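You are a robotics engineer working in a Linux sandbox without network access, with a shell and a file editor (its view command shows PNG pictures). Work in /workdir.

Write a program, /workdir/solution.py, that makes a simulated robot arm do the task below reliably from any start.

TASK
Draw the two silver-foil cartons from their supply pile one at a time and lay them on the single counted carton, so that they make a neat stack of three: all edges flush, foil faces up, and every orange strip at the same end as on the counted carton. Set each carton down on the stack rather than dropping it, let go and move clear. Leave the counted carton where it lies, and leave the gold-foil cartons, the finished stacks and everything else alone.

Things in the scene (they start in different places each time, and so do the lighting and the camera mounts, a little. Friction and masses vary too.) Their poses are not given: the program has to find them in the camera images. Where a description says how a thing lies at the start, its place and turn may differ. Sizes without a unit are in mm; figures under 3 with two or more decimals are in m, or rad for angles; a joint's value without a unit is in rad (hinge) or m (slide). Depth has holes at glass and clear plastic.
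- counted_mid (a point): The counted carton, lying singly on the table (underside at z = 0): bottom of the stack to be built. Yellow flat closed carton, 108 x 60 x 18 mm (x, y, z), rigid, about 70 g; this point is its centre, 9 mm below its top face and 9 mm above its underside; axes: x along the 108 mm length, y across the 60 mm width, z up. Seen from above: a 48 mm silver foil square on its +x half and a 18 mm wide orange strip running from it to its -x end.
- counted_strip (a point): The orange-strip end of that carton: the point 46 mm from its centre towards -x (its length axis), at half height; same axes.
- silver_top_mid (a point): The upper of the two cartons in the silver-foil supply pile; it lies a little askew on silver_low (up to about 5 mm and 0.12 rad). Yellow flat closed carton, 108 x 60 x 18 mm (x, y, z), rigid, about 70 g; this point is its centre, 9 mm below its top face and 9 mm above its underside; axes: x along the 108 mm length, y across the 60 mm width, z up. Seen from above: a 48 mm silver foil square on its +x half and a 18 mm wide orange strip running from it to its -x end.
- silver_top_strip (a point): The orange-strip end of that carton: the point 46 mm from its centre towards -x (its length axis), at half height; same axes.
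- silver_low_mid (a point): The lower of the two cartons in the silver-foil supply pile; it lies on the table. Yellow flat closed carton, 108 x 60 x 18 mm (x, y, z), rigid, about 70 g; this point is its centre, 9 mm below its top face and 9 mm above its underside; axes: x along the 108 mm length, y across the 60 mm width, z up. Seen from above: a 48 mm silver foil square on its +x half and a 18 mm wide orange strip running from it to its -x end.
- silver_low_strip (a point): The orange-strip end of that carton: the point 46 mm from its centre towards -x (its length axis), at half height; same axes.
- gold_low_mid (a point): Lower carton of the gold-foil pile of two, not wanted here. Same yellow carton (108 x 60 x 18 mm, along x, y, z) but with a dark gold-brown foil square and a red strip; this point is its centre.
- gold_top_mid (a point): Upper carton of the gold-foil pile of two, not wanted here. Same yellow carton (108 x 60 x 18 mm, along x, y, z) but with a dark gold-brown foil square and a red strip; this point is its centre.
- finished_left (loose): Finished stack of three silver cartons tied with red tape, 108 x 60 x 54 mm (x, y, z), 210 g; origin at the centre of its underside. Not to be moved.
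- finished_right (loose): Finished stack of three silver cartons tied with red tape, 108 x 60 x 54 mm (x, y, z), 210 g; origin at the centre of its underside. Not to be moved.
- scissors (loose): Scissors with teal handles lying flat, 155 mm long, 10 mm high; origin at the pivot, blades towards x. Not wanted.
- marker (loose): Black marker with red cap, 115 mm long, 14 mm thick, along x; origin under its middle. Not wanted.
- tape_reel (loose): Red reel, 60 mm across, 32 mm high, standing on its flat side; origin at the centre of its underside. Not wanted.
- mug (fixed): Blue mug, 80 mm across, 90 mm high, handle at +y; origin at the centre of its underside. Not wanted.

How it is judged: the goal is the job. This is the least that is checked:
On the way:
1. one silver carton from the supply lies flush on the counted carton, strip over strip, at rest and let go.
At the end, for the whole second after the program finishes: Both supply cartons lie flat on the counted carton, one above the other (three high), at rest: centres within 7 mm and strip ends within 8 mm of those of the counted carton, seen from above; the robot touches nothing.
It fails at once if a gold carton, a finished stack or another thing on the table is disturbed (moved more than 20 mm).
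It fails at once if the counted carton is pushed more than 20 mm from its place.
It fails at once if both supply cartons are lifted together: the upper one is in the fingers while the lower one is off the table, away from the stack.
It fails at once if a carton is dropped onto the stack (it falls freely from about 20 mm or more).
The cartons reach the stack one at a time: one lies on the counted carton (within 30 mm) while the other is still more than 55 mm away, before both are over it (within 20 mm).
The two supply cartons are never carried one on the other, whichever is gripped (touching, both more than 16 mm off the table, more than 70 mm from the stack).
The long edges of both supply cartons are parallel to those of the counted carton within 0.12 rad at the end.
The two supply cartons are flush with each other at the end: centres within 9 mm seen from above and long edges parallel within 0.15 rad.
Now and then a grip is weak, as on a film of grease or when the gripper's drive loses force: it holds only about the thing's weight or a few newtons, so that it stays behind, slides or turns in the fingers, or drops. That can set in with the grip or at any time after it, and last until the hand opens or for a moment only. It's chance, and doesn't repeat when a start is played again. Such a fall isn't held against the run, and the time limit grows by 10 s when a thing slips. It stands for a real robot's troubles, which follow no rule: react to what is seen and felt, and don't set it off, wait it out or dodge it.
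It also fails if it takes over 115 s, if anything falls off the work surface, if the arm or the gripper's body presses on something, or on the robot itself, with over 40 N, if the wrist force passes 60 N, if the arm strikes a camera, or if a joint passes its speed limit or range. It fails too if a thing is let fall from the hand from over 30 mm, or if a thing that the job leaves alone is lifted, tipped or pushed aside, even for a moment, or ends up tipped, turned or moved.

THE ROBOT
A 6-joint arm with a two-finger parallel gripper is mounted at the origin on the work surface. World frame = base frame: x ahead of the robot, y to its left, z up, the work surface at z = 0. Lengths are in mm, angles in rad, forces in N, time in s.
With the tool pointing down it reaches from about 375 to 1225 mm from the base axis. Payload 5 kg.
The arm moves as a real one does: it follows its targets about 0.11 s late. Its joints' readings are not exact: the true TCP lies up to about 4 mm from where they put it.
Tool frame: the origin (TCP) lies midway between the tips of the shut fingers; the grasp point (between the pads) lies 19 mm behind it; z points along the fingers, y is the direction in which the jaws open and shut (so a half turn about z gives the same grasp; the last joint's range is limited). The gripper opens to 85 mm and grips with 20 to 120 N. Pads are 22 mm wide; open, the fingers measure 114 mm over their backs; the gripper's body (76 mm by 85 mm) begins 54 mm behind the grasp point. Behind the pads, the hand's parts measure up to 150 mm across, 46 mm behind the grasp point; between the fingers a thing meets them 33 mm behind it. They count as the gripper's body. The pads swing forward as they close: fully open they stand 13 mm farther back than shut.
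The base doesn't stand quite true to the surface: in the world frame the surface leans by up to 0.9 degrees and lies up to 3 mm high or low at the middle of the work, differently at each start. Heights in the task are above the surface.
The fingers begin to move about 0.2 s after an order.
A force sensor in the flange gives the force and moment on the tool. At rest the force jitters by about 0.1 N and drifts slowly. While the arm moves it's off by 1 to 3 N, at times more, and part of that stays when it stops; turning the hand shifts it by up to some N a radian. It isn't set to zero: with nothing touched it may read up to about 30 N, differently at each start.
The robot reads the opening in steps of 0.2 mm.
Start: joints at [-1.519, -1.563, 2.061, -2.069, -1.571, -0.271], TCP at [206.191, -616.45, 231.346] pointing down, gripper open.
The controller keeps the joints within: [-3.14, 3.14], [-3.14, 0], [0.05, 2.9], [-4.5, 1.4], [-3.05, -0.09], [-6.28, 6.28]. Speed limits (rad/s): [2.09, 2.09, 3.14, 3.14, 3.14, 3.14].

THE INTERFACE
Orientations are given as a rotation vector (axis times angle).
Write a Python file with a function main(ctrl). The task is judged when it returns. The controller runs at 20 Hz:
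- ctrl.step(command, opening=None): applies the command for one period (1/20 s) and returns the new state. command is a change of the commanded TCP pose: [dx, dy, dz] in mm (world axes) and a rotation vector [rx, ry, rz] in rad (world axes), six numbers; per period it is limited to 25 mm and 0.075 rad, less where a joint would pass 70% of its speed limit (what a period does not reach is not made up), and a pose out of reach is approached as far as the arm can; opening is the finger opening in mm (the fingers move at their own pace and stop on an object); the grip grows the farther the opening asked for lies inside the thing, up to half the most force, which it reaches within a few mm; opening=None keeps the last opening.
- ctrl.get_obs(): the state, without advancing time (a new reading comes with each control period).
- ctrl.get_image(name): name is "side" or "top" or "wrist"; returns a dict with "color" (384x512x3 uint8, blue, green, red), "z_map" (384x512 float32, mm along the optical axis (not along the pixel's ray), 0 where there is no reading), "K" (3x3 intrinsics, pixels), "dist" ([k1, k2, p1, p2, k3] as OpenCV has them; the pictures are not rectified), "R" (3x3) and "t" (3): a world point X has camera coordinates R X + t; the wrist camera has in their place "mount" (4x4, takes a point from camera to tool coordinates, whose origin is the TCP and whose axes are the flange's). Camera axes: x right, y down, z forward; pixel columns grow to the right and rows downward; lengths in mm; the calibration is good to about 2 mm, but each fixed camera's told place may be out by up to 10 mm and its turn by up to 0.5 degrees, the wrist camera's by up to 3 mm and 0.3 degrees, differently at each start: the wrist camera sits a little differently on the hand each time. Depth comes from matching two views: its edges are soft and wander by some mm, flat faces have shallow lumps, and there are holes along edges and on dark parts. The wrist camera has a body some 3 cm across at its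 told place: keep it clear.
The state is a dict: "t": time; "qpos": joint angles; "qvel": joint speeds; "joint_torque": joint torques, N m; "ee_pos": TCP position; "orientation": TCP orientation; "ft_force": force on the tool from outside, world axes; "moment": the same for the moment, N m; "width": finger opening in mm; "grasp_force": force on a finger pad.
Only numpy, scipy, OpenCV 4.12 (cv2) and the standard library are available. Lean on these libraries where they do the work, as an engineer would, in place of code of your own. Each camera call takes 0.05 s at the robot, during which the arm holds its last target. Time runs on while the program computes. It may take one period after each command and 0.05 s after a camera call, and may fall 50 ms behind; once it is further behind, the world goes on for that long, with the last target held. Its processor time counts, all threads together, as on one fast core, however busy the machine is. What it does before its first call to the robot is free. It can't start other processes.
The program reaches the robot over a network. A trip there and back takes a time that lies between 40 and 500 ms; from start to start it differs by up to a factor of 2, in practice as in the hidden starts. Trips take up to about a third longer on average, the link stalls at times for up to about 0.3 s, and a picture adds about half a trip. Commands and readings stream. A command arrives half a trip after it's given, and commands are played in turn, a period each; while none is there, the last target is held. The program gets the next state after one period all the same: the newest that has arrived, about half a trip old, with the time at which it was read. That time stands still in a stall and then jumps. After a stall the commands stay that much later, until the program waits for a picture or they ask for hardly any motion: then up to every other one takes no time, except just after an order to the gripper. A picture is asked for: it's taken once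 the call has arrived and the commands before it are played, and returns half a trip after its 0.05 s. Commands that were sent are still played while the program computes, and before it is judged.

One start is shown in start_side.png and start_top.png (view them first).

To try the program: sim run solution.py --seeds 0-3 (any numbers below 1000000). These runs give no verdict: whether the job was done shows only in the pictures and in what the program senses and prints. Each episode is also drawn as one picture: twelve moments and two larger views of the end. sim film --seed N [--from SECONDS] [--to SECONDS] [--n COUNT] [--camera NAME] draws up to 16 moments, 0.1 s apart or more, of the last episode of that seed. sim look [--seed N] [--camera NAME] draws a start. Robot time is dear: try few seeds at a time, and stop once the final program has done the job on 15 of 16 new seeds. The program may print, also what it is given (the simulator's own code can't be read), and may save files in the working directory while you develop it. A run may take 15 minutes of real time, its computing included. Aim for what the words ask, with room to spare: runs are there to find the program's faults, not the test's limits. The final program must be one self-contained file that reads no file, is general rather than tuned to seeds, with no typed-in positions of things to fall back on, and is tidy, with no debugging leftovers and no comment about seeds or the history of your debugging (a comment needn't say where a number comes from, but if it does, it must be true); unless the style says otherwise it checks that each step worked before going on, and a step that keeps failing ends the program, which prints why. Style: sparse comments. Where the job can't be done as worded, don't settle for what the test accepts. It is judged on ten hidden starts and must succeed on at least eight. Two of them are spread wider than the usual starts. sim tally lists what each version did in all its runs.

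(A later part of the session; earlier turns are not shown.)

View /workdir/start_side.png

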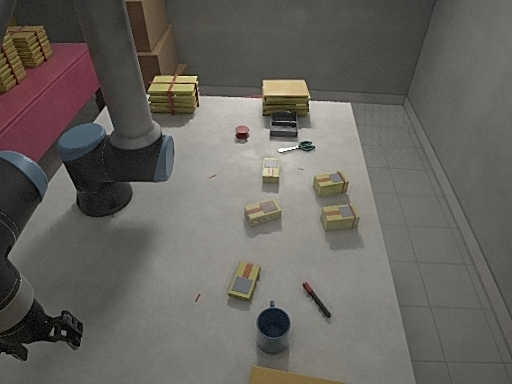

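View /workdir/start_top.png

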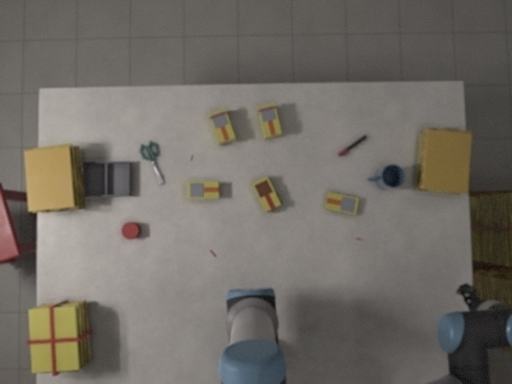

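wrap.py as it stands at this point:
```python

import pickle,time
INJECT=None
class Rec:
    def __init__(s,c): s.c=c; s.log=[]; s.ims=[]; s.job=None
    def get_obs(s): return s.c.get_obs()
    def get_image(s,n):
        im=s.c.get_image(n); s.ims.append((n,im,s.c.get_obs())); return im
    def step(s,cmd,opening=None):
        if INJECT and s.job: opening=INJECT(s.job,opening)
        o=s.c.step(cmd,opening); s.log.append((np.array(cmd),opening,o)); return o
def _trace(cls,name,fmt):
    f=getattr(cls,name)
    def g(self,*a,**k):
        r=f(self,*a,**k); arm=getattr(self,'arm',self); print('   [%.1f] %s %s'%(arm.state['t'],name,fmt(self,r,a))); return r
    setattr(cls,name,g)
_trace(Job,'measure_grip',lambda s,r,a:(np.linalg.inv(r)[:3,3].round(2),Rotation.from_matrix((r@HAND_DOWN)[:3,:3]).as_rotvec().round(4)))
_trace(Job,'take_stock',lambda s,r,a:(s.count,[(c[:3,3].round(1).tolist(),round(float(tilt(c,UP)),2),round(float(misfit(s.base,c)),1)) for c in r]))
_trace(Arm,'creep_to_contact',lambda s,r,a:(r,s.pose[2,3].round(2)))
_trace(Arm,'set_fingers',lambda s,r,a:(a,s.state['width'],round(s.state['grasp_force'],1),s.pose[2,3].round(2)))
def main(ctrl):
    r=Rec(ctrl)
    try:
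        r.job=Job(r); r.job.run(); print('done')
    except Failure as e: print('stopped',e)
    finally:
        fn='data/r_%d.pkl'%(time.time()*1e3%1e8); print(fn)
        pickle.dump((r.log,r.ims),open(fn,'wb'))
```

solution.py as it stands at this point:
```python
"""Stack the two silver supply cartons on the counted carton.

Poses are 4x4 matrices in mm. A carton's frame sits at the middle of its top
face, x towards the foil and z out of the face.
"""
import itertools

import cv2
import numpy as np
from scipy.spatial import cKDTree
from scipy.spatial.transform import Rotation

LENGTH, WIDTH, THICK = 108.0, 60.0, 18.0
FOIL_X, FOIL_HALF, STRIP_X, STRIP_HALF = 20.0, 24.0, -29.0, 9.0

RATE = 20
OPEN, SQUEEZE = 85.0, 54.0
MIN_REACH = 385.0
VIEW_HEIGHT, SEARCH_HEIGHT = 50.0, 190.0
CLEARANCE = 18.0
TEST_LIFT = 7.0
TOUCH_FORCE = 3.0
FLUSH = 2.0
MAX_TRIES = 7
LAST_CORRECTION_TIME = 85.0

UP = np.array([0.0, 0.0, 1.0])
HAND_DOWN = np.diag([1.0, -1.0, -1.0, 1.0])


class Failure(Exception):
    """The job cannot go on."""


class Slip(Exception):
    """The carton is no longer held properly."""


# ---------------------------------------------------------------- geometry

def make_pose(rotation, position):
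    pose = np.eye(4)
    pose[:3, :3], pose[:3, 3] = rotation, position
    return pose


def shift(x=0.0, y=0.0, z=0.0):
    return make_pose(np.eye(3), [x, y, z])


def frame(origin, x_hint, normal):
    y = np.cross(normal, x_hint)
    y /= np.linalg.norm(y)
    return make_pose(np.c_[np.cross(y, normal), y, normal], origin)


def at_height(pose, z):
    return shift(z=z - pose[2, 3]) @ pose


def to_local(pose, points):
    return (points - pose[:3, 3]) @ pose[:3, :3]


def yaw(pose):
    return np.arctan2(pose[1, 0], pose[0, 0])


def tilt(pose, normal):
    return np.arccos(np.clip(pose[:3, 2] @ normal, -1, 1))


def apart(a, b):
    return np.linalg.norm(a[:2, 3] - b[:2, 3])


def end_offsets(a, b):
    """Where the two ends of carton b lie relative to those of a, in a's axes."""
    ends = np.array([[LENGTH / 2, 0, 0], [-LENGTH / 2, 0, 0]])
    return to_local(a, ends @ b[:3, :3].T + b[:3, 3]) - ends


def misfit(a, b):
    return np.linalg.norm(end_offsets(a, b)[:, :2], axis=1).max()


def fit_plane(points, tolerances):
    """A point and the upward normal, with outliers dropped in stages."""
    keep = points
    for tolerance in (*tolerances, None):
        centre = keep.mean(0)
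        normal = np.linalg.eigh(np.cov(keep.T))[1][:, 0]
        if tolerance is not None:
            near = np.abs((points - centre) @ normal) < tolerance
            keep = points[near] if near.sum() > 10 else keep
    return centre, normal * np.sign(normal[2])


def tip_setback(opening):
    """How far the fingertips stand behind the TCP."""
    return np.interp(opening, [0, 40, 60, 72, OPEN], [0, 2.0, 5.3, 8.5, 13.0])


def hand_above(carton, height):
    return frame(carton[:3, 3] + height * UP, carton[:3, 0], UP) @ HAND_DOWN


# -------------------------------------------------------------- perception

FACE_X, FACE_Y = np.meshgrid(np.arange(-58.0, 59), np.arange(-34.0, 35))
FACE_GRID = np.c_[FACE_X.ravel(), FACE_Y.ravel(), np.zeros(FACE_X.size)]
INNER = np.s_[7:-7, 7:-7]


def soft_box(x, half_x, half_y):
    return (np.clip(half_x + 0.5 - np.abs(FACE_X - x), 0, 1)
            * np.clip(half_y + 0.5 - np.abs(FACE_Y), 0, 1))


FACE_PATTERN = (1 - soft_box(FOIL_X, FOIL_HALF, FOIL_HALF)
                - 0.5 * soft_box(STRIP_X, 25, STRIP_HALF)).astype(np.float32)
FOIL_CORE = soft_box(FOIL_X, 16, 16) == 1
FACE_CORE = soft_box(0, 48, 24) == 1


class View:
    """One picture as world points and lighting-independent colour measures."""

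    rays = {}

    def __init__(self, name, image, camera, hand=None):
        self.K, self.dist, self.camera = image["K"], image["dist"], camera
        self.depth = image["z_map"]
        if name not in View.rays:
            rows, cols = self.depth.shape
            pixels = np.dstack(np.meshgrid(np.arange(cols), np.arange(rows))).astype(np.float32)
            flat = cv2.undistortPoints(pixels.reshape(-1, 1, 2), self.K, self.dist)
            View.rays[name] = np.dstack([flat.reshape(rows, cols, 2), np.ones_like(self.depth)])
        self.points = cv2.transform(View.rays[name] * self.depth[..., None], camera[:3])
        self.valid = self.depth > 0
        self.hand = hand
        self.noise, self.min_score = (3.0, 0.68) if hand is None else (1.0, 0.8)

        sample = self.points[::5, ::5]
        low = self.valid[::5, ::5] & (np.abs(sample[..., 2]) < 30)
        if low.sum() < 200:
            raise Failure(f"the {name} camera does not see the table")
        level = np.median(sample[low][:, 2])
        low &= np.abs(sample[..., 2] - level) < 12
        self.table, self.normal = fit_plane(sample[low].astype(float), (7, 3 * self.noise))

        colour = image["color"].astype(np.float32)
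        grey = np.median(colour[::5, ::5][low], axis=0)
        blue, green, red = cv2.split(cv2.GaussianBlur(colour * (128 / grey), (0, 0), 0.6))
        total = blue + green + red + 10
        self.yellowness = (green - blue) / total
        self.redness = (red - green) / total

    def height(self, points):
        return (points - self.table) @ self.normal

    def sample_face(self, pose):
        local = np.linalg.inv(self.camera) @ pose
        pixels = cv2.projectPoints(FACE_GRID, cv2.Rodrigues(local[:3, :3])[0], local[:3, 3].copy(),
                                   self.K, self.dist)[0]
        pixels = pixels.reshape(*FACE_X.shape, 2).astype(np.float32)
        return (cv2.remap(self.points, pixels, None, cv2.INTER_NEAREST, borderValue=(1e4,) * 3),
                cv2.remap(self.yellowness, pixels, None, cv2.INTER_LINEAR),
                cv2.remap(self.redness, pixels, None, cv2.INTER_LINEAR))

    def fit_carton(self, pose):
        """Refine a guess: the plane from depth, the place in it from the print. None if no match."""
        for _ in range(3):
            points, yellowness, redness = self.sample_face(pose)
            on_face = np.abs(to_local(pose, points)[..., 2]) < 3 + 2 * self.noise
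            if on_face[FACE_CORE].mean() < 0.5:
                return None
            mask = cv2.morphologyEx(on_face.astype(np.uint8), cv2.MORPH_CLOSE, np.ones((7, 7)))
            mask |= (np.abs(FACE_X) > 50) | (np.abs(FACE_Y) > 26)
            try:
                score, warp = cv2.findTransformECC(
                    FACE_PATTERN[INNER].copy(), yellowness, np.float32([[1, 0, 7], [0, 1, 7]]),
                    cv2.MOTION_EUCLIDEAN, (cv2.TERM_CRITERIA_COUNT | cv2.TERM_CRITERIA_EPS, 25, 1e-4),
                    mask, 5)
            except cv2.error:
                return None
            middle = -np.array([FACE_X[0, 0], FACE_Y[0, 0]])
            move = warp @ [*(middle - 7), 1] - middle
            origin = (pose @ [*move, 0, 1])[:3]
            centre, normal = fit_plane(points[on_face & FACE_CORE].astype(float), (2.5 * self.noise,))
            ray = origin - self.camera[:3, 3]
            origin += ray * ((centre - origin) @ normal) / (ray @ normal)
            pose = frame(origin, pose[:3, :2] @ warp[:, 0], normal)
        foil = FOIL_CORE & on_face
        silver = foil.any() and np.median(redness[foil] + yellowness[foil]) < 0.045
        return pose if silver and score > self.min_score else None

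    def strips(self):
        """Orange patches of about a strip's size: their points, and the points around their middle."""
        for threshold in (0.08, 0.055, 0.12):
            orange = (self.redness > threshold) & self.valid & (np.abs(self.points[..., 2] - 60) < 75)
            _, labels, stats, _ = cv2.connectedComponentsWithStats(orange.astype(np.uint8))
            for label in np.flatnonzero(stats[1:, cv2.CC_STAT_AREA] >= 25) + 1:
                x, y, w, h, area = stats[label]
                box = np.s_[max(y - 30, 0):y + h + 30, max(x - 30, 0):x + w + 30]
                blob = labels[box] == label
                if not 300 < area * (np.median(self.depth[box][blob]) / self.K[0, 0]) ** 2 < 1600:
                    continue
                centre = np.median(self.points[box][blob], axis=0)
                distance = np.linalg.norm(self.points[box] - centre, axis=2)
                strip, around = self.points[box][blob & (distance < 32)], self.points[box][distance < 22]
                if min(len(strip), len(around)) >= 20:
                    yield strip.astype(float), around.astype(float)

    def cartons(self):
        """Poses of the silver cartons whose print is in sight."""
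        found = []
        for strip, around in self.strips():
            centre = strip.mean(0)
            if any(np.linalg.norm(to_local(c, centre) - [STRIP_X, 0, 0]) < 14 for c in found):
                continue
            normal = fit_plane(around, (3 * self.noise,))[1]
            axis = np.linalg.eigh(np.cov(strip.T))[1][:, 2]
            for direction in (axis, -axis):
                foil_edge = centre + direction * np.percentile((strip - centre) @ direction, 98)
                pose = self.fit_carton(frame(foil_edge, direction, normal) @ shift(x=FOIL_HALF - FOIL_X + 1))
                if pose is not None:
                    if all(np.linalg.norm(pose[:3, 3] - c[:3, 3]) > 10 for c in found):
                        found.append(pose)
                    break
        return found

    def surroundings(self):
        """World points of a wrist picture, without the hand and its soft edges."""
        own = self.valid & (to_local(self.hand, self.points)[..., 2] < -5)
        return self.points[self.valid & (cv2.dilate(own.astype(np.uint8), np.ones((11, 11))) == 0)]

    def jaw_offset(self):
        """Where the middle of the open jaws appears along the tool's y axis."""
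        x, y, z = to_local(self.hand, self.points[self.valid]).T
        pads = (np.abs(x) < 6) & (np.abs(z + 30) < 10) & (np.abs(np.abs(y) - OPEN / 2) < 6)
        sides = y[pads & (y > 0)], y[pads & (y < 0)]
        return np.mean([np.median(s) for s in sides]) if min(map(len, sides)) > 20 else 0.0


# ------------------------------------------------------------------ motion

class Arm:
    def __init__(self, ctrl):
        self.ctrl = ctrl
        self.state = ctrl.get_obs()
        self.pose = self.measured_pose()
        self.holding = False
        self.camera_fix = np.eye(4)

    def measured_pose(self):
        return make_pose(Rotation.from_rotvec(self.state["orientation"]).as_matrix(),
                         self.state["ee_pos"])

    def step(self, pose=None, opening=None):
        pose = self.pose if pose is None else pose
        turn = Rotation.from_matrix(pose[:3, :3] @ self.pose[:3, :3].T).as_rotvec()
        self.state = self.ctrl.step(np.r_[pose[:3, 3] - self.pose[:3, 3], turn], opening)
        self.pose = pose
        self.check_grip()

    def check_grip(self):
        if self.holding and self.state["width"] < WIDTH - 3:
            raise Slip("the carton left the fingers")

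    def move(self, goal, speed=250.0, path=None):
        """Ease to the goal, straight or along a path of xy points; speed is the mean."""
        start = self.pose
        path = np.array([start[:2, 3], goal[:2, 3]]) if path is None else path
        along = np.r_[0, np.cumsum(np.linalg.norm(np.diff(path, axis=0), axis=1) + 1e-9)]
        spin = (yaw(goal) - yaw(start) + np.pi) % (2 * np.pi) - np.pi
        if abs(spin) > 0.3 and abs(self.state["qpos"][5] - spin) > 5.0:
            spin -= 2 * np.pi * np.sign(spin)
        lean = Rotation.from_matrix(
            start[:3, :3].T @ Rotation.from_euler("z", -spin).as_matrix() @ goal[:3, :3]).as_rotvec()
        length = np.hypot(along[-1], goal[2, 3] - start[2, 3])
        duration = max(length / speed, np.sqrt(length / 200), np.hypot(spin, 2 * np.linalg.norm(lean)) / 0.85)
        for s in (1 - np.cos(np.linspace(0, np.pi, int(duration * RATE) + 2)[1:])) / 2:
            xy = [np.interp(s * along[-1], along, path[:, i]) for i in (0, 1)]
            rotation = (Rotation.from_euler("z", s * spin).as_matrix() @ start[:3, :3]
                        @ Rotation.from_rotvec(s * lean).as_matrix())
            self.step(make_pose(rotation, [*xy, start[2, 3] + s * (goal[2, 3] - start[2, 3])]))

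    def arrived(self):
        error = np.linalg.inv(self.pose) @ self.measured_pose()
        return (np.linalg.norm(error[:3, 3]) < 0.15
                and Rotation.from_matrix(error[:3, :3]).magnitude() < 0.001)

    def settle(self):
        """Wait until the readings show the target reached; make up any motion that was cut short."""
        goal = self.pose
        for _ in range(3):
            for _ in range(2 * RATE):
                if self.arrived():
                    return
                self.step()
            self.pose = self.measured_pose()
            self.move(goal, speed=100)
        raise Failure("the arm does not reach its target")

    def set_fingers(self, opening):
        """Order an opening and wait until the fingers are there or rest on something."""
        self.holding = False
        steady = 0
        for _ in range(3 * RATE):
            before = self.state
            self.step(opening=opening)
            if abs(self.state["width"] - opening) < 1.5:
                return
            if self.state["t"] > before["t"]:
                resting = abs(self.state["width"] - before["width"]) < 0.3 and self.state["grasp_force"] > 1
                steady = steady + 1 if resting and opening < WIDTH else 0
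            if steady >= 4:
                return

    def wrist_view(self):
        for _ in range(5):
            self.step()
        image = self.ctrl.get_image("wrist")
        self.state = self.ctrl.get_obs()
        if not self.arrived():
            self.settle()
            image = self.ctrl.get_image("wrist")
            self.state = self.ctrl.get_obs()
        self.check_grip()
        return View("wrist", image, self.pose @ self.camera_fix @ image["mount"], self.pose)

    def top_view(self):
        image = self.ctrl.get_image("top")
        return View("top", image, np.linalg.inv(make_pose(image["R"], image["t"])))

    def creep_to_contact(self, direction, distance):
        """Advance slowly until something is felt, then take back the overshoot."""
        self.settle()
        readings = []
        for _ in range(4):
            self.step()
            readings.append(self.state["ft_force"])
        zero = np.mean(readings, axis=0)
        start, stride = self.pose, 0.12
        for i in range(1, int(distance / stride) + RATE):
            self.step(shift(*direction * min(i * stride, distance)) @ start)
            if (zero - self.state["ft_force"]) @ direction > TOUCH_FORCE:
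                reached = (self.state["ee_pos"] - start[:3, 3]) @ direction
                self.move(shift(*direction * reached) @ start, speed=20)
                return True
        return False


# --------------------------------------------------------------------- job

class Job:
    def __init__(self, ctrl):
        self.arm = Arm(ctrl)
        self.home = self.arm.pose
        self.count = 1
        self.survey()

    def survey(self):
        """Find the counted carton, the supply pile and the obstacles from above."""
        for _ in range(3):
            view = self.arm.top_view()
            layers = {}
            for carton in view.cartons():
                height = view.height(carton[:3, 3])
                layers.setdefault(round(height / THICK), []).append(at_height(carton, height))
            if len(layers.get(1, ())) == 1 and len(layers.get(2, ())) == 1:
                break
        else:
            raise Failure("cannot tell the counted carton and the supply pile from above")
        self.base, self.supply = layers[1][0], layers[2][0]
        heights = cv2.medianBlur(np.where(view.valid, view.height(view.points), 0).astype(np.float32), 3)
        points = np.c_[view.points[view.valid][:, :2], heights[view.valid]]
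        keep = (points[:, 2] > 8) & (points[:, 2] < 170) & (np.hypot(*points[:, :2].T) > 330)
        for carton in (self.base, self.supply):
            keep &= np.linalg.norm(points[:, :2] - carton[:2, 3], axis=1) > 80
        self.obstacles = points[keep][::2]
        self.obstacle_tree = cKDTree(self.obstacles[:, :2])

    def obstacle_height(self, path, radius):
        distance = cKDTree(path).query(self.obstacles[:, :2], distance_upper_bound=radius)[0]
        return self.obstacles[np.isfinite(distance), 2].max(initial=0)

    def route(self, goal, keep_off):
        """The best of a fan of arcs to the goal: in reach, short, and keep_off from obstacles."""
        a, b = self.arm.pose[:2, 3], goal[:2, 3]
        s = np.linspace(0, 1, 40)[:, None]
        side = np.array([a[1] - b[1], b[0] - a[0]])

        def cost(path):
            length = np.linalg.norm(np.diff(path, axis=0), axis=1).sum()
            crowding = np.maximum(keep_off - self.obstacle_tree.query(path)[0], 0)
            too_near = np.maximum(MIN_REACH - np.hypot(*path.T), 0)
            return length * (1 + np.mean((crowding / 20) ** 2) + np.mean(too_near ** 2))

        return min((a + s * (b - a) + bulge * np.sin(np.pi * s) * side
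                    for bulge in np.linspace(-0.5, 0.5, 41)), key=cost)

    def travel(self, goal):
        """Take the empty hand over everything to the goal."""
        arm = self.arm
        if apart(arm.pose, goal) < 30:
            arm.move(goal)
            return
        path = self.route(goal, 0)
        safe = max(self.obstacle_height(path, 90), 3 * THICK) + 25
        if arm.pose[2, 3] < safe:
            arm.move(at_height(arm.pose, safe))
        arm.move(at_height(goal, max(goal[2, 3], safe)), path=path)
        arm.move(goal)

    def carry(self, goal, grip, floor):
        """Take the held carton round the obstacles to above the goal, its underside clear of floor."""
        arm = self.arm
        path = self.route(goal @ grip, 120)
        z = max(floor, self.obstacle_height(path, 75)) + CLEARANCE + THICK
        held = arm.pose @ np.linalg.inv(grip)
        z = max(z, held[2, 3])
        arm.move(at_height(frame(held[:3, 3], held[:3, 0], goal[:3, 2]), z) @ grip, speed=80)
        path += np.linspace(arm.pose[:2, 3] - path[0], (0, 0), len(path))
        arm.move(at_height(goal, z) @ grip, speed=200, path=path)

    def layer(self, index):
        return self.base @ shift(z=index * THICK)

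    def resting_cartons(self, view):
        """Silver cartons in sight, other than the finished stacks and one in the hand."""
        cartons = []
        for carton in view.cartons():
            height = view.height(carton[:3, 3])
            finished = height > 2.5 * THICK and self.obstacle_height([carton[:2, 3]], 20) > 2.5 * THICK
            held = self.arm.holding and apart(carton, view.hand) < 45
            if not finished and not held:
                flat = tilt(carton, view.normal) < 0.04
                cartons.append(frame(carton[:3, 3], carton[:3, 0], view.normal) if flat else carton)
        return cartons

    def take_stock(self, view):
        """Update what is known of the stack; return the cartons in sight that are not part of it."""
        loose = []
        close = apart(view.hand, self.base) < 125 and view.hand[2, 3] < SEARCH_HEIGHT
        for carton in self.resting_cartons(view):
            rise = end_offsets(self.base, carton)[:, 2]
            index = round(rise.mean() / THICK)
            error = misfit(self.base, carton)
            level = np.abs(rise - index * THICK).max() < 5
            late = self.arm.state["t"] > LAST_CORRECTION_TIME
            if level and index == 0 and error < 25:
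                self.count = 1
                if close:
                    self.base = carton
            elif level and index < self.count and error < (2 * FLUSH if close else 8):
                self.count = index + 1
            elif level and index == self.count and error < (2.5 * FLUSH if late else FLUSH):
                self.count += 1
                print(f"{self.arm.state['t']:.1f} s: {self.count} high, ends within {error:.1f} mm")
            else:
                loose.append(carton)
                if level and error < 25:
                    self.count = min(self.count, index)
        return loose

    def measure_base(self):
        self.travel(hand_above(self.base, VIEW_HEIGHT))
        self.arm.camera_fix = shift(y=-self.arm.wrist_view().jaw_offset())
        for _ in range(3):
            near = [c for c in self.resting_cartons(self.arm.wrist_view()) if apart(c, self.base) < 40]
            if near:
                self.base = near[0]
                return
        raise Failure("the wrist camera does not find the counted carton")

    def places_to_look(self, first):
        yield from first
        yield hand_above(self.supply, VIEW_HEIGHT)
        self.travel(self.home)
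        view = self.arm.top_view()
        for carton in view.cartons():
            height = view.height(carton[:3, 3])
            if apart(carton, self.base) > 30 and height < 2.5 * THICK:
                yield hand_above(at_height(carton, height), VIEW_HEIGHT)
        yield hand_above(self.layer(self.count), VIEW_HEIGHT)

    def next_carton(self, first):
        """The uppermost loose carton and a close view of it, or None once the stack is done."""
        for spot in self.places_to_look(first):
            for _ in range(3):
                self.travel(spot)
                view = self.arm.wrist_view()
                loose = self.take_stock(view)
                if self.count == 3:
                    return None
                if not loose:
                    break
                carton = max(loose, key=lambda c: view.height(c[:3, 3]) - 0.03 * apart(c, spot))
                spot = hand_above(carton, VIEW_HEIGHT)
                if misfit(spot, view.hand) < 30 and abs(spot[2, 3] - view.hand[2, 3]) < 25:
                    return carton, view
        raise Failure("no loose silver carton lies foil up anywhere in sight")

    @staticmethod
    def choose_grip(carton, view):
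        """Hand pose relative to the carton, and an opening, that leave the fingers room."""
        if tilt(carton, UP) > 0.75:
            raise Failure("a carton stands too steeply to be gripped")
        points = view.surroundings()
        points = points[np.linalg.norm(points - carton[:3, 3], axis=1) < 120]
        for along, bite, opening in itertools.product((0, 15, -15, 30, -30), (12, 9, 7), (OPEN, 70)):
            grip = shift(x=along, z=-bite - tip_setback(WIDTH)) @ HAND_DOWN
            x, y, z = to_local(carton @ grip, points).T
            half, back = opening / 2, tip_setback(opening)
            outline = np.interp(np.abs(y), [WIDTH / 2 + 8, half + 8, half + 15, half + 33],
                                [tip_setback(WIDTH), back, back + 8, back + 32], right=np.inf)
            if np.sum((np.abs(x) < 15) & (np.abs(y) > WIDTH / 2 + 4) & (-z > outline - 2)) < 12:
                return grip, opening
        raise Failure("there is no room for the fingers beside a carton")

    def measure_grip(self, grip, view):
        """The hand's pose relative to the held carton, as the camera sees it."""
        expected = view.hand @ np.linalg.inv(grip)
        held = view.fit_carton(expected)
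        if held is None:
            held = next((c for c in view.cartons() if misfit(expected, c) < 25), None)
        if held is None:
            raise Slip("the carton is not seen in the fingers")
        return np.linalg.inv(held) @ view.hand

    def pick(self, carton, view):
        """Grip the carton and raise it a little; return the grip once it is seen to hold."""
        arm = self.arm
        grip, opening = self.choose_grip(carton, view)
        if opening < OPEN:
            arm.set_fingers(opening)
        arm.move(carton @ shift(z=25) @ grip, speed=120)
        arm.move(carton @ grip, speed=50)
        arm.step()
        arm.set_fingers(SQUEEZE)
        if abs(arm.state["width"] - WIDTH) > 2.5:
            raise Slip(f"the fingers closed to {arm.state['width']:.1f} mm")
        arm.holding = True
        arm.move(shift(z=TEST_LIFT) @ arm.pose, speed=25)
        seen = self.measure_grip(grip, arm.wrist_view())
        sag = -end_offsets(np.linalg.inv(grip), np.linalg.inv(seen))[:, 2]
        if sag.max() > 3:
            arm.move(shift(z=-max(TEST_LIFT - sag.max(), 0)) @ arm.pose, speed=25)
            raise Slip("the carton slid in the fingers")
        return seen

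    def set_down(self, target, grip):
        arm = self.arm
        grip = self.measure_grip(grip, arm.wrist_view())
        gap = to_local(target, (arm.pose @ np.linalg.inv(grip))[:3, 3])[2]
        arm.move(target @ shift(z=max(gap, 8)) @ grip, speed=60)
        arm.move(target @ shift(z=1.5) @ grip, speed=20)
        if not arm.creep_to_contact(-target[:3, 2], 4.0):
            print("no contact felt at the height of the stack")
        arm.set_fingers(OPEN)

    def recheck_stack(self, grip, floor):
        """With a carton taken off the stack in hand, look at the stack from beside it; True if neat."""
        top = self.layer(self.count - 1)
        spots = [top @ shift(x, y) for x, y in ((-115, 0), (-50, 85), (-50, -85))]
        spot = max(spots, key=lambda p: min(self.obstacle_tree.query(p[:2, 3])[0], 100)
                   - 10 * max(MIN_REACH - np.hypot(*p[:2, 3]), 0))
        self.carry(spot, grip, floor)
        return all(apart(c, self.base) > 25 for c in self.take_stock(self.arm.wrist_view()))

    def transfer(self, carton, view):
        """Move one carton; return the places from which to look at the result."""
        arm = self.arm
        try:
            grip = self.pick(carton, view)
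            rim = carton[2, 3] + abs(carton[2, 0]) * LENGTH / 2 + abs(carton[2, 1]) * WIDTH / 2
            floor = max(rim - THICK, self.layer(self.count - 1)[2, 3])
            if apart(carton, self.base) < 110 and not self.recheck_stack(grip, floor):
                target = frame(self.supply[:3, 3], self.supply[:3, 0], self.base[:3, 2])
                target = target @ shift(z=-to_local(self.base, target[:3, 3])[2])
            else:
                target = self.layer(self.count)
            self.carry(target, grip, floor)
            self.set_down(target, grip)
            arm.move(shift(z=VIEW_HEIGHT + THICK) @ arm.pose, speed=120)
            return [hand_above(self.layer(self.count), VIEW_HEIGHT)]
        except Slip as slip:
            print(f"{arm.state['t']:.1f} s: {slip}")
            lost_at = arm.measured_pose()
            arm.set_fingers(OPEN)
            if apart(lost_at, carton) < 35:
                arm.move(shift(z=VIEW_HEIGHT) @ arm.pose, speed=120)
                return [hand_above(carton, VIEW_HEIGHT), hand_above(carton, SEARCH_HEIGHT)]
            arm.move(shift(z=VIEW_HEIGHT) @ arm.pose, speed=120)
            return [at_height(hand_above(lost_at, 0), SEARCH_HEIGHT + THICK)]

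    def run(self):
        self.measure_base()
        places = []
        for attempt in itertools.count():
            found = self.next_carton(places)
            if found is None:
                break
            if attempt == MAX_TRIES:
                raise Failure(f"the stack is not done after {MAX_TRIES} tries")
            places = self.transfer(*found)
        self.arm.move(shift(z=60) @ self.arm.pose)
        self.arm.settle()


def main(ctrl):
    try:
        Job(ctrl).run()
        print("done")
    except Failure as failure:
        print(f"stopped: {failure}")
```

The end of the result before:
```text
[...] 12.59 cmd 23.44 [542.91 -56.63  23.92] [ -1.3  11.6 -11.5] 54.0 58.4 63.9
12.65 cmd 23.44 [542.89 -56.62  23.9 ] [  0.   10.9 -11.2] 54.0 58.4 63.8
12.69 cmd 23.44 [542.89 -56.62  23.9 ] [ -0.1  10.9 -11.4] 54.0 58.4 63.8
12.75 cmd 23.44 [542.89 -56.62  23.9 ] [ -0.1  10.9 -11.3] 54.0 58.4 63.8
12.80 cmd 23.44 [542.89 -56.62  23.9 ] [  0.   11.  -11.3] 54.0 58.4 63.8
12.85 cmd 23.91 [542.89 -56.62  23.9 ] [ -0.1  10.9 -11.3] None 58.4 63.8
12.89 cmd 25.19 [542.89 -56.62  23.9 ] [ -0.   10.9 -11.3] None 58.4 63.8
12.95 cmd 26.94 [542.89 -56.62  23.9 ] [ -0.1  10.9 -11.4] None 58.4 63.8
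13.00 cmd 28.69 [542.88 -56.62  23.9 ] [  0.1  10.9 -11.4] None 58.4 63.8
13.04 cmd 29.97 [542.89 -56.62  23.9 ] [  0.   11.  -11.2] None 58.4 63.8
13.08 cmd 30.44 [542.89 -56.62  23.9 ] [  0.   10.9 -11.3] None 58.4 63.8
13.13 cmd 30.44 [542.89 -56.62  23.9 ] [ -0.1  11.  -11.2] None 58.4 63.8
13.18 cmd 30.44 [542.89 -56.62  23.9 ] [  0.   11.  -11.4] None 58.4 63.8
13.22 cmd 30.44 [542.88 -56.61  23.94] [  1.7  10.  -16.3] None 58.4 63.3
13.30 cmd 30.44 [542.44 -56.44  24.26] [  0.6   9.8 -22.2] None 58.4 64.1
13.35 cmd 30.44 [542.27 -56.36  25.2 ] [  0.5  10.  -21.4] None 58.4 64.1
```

```bash
cd /workdir; python3 - <<'E'
s=open('solution.py').read()
a=s.index('    def creep_to_contact'); b=s.index('# --------------------------------------------------------------------- job')
s=s[:a]+'''    def creep_to_contact(self, direction, gap):
        """Advance until something is felt and take back the overshoot; return the way gone, or None.

        The arm is stiff and its readings come late, so only a crawl keeps the force low.
        """
        self.settle()
        readings = []
        for _ in range(4):
            self.step()
            readings.append(self.state["ft_force"])
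        zero, start = np.mean(readings, axis=0), self.pose
        for distance in np.r_[np.arange(0, gap - 1, 0.13), np.arange(gap - 1, gap + 2.5, 0.07), [gap + 2.5] * RATE]:
            self.step(shift(*direction * distance) @ start)
            if (zero - self.state["ft_force"]) @ direction > TOUCH_FORCE:
                reached = (self.state["ee_pos"] - start[:3, 3]) @ direction
                self.move(shift(*direction * reached) @ start, speed=20)
                return reached
        return None


'''+s[b:]
a=s.index('    def set_down'); b=s.index('    def recheck_stack')
s=s[:a]+'''    def set_down(self, target, grip):
        """Line the carton up as it now sits in the fingers, lower it until it rests, and let go."""
        arm = self.arm
        for _ in range(3):
            seen = self.measure_grip(grip, arm.wrist_view())
            grip = grip if seen is None else seen
            gap = max(to_local(target, (arm.pose @ np.linalg.inv(grip))[:3, 3])[2], 2)
            arm.move(target @ shift(z=gap) @ grip, speed=40)
            reached = arm.creep_to_contact(-target[:3, 2], gap)
            if reached is None:
                print("no contact felt at the height of the stack")
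            if reached is None or reached > gap - 2:
                break
        arm.set_fingers(OPEN)

'''+s[b:]
s=s.replace('''as the camera sees it."""''','''as the camera sees it, or None."""''')
s=s.replace('''        if held is None:
            raise Slip("the carton is not seen in the fingers")
        return np.linalg.inv(held) @ view.hand''','''        return None if held is None else np.linalg.inv(held) @ view.hand''')
s=s.replace('''        sag = -end''','''        if seen is None:
            raise Slip("the carton is not seen in the fingers")
        sag = -end''')
s=s.replace('self.state["width"] < WIDTH - 3','self.state["width"] < SQUEEZE + 2')
s=s.replace('abs(arm.state["width"] - WIDTH) > 2.5','not SQUEEZE + 2 < arm.state["width"] < WIDTH + 2')
s=s.replace('CLEARANCE = 18.0','CLEARANCE = 15.0')
s=s.replace('''            if apart(lost_at, carton) < 35:
                arm.move(shift(z=VIEW_HEIGHT) @ arm.pose, speed=120)
                return [hand_above(carton, VIEW_HEIGHT), hand_above(carton, SEARCH_HEIGHT)]
            arm.move(shift(z=VIEW_HEIGHT) @ arm.pose, speed=120)
''','''            arm.move(shift(z=VIEW_HEIGHT) @ arm.pose, speed=120)
            if apart(lost_at, carton) < 35:
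                return [hand_above(carton, VIEW_HEIGHT), hand_above(carton, SEARCH_HEIGHT)]
''')
open('solution.py','w').write(s)
w=open('wrap.py').read().replace("lambda s,r,a:(np.linalg.inv(r)","lambda s,r,a:None if r is None else (np.linalg.inv(r)").replace("(r,s.pose[2,3].round(2))","'%s of %.2f'%(r,a[1])")
open('wrap.py','w').write(w)
E
cat solution.py wrap.py > dev.py; sim run dev.py --seeds 3-8
```

```text
seed 3: ran (52.08 s, 0.22 s of it while the program computed)
  peaks (forces smoothed over 0.04 s; joint_speed as a share of its limit): {'wrist_N': 16.83, 'joint_speed': 0.36}
  printed:
       [9.9] take_stock (1, [([466.1, -184.1, 34.5], 0.02, 270.9)])
       [12.1] set_fingers ((54.0,), 58.386, 62.6, np.float64(17.18))
       [13.3] measure_grip (array([ -0.19,  -0.13, -16.26]), array([-0.0006,  0.0041, -0.0001]))
       [17.2] measure_grip (array([  0.14,  -0.15, -16.28]), array([-0.0005,  0.0036, -0.0001]))
       [25.0] creep_to_contact 15.327700666718188 of 15.01
       [25.8] set_fingers ((85.0,), 84.58200000000001, 0.0, np.float64(19.59))
    27.4 s: 2 high, ends within 0.4 mm
       [27.4] take_stock (2, [])
       [31.1] take_stock (2, [([465.6, -183.8, 16.5], 0.02, 271.6)])
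       [33.4] set_fingers ((54.0,), 58.386, 62.3, np.float64(-0.76))
       [34.6] measure_grip (array([ -0.26,  -0.18, -16.12]), array([-0.0004,  0.0031,  0.0022]))
       [38.9] measure_grip (array([  0.2 ,  -0.17, -16.12]), array([-0.0006,  0.0031,  0.    ]))
       [46.7] creep_to_contact 15.264659344322261 of 15.00
       [47.6] set_fingers ((85.0,), 85.02600000000001, 0.0, np.float64(37.79))
    49.2 s: 3 high, ends within 0.5 mm
       [49.2] take_stock (3, [])
    done
    data/r_22383596.pkl
seed 4: ran (48.83 s, 0.17 s of it while the program computed)
  peaks (forces smoothed over 0.04 s; joint_speed as a share of its limit): {'wrist_N': 16.02, 'joint_speed': 0.65}
  printed:
       [9.6] take_stock (1, [([583.0, 64.0, 38.3], 0.01, 257.9)])
       [11.6] set_fingers ((54.0,), 58.608, 65.3, np.float64(20.96))
       [12.6] measure_grip (array([ -0.05,  -0.28, -16.42]), array([-0.0002,  0.0032, -0.0012]))
       [16.4] measure_grip (array([  0.11,  -0.03, -16.44]), array([-0.0001,  0.0037, -0.0026]))
       [23.9] creep_to_contact 15.35587599238724 of 15.10
       [24.6] set_fingers ((85.0,), 84.138, 0.0, np.float64(21.77))
    26.0 s: 2 high, ends within 0.3 mm
       [26.0] take_stock (2, [])
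       [29.6] take_stock (2, [([580.6, 65.7, 20.3], 0.01, 250.4)])
       [31.6] set_fingers ((54.0,), 58.608, 64.2, np.float64(3.01))
       [32.7] measure_grip (array([ -0.09,  -0.24, -16.32]), array([-0.0008,  0.0031,  0.0009]))
       [36.6] measure_grip (array([  0.12,  -0.02, -16.33]), array([-0.0007,  0.0036, -0.0027]))
       [44.1] creep_to_contact 15.215102437282294 of 15.01
       [44.8] set_fingers ((85.0,), 84.804, 0.0, np.float64(39.93))
    46.2 s: 3 high, ends within 0.4 mm
       [46.2] take_stock (3, [])
    done
    data/r_22387458.pkl
seed 5: ran (54.74 s, 0.3 s of it while the program computed)
  peaks (forces smoothed over 0.04 s; joint_speed as a share of its limit): {'wrist_N': 13.84, 'joint_speed': 0.41}
  printed:
       [8.5] take_stock (1, [([627.7, 237.6, 38.5], 0.01, 535.7)])
       [10.4] set_fingers ((54.0,), 58.386, 65.7, np.float64(21.16))
       [11.4] measure_grip (array([  0.16,  -0.04, -16.6 ]), array([-0.0012,  0.004 ,  0.0014]))
       [15.5] measure_grip (array([  0.26,  -0.02, -16.59]), array([ 0.0002,  0.0042, -0.0006]))
       [25.6] creep_to_contact 22.35325137950127 of 22.18
       [26.2] set_fingers ((85.0,), 84.804, 0.0, np.float64(15.11))
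    27.6 s: 2 high, ends within 0.3 mm
       [27.6] take_stock (2, [])
       [30.3] take_stock (2, [([632.1, 236.9, 20.5], 0.01, 534.0)])
       [32.3] set_fingers ((54.0,), 58.386, 65.6, np.float64(3.16))
       [33.3] measure_grip (array([  0.26,  -0.05, -10.07]), array([-0.0004,  0.0026,  0.0033]))
    33.4 s: the carton slid in the fingers
       [34.1] set_fingers ((85.0,), 85.02600000000001, 0.0, np.float64(10.16))
       [35.5] take_stock (2, [([632.0, 237.0, 20.4], 0.01, 533.9)])
       [37.6] set_fingers ((54.0,), 58.386, 65.4, np.float64(3.06))
       [38.6] measure_grip (array([  0.23,  -0.04, -16.65]), array([-0.0002,  0.0033,  0.0014]))
       [42.9] measure_grip (array([ 3.100e-01, -1.000e-02, -1.664e+01]), array([ 0.0016,  0.0026, -0.0003]))
       [50.2] creep_to_contact 15.092991002346887 of 15.00
       [50.9] set_fingers ((85.0,), 84.58200000000001, 0.0, np.float64(33.14))
    52.2 s: 3 high, ends within 0.3 mm
       [52.2] take_stock (3, [])
    done
    data/r_22393082.pkl
seed 6: ran (48.67 s, 0.28 s of it while the program computed)
  peaks (forces smoothed over 0.04 s; joint_speed as a share of its limit): {'wrist_N': 18.95, 'joint_speed': 0.27}
  printed:
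       [8.2] take_stock (1, [([420.7, 160.2, 44.3], 0.01, 570.2)])
       [10.2] set_fingers ((54.0,), 58.386, 61.7, np.float64(26.95))
       [11.2] measure_grip (array([  0.22,  -0.13, -16.36]), array([-0.0002,  0.0031, -0.0003]))
       [15.2] measure_grip (array([ -0.07,  -0.11, -16.35]), array([0.0003, 0.0031, 0.0014]))
       [23.2] creep_to_contact 16.74357584985325 of 16.57
       [23.9] set_fingers ((85.0,), 84.58200000000001, 0.0, np.float64(26.49))
    25.4 s: 2 high, ends within 0.2 mm
       [25.4] take_stock (2, [])
       [29.2] take_stock (2, [([423.6, 158.9, 26.2], 0.01, 568.7)])
       [31.2] set_fingers ((54.0,), 58.386, 61.6, np.float64(8.87))
       [32.2] measure_grip (array([  0.32,  -0.14, -16.26]), array([-0.0004,  0.0037,  0.0004]))
       [36.5] measure_grip (array([  0.11,  -0.09, -16.25]), array([-0.0011,  0.004 ,  0.0019]))
       [43.9] creep_to_contact 15.161959239204519 of 14.99
       [44.6] set_fingers ((85.0,), 84.36, 0.0, np.float64(44.58))
    46.0 s: 3 high, ends within 0.2 mm
       [46.0] take_stock (3, [])
    done
    data/r_22386544.pkl
seed 7: ran (48.53 s, 0.22 s of it while the program computed)
  peaks (forces smoothed over 0.04 s; joint_speed as a share of its limit): {'wrist_N': 17.14, 'joint_speed': 0.58}
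  printed:
       [8.7] take_stock (1, [([518.1, -18.9, 39.4], 0.02, 345.7)])
       [10.7] set_fingers ((54.0,), 58.386, 62.6, np.float64(22.09))
       [11.9] measure_grip (array([ 1.000e-02,  6.000e-02, -1.634e+01]), array([-0.0003,  0.0034, -0.0014]))
       [15.2] measure_grip (array([  0.3 ,   0.03, -16.34]), array([-0.0007,  0.0036,  0.0012]))
       [24.1] creep_to_contact 18.58761085800891 of 18.32
       [24.9] set_fingers ((85.0,), 84.138, 0.0, np.float64(20.42))
    26.4 s: 2 high, ends within 0.3 mm
       [26.4] take_stock (2, [])
       [29.4] take_stock (2, [([518.8, -19.2, 21.4], 0.02, 339.0)])
       [31.5] set_fingers ((54.0,), 58.386, 62.1, np.float64(4.15))
       [32.6] measure_grip (array([ -0.03,   0.02, -16.21]), array([ 0.0001,  0.0021, -0.0007]))
       [35.8] measure_grip (array([  0.26,   0.05, -16.19]), array([-0.0002,  0.0024, -0.0007]))
       [43.4] creep_to_contact 15.196620778516571 of 14.98
       [44.3] set_fingers ((85.0,), 85.02600000000001, 0.0, np.float64(38.62))
    45.8 s: 3 high, ends within 0.2 mm
       [45.8] take_stock (3, [])
    done
    data/r_22439448.pkl
seed 8: ran (57.08 s, 0.28 s of it while the program computed)
  peaks (forces smoothed over 0.04 s; joint_speed as a share of its limit): {'wrist_N': 15.9, 'joint_speed': 0.43}
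  printed:
       [9.9] take_stock (1, [([493.7, -187.8, 38.0], 0.01, 463.4)])
       [12.1] set_fingers ((54.0,), 58.386, 63.7, np.float64(20.73))
       [13.2] measure_grip (array([ -0.09,   0.24, -16.67]), array([-0.0007,  0.0038, -0.0057]))
       [17.2] measure_grip (array([  0.28,   0.06, -16.67]), array([0.0002, 0.0039, 0.0008]))
       [30.9] creep_to_contact 31.36678926225107 of 31.42
       [31.7] set_fingers ((85.0,), 84.804, 0.0, np.float64(20.69))
    33.3 s: 2 high, ends within 0.5 mm
       [33.3] take_stock (2, [])
       [37.0] take_stock (2, [([492.1, -190.0, 20.0], 0.01, 465.8)])
       [39.1] set_fingers ((54.0,), 58.386, 62.9, np.float64(2.65))
       [40.3] measure_grip (array([ -0.13,   0.14, -16.61]), array([-0.0009,  0.0044, -0.0035]))
       [44.6] measure_grip (array([  0.16,   0.06, -16.63]), array([0.0001, 0.0038, 0.0003]))
       [52.1] creep_to_contact 14.977417898084063 of 15.02
       [52.8] set_fingers ((85.0,), 84.58200000000001, 0.0, np.float64(38.72))
    54.3 s: 3 high, ends within 0.4 mm
       [54.3] take_stock (3, [])
    done
    data/r_22456024.pkl
seed 3 drawn, picture: /workdir/pics/film_21_3.png
seed 4 drawn, picture: /workdir/pics/film_21_4.png
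seed 5 drawn, picture: /workdir/pics/film_21_5.png
seed 6 drawn, picture: /workdir/pics/film_21_6.png
seed 7 drawn, picture: /workdir/pics/film_21_7.png
seed 8 drawn, picture: /workdir/pics/film_21_8.png
6 run
```

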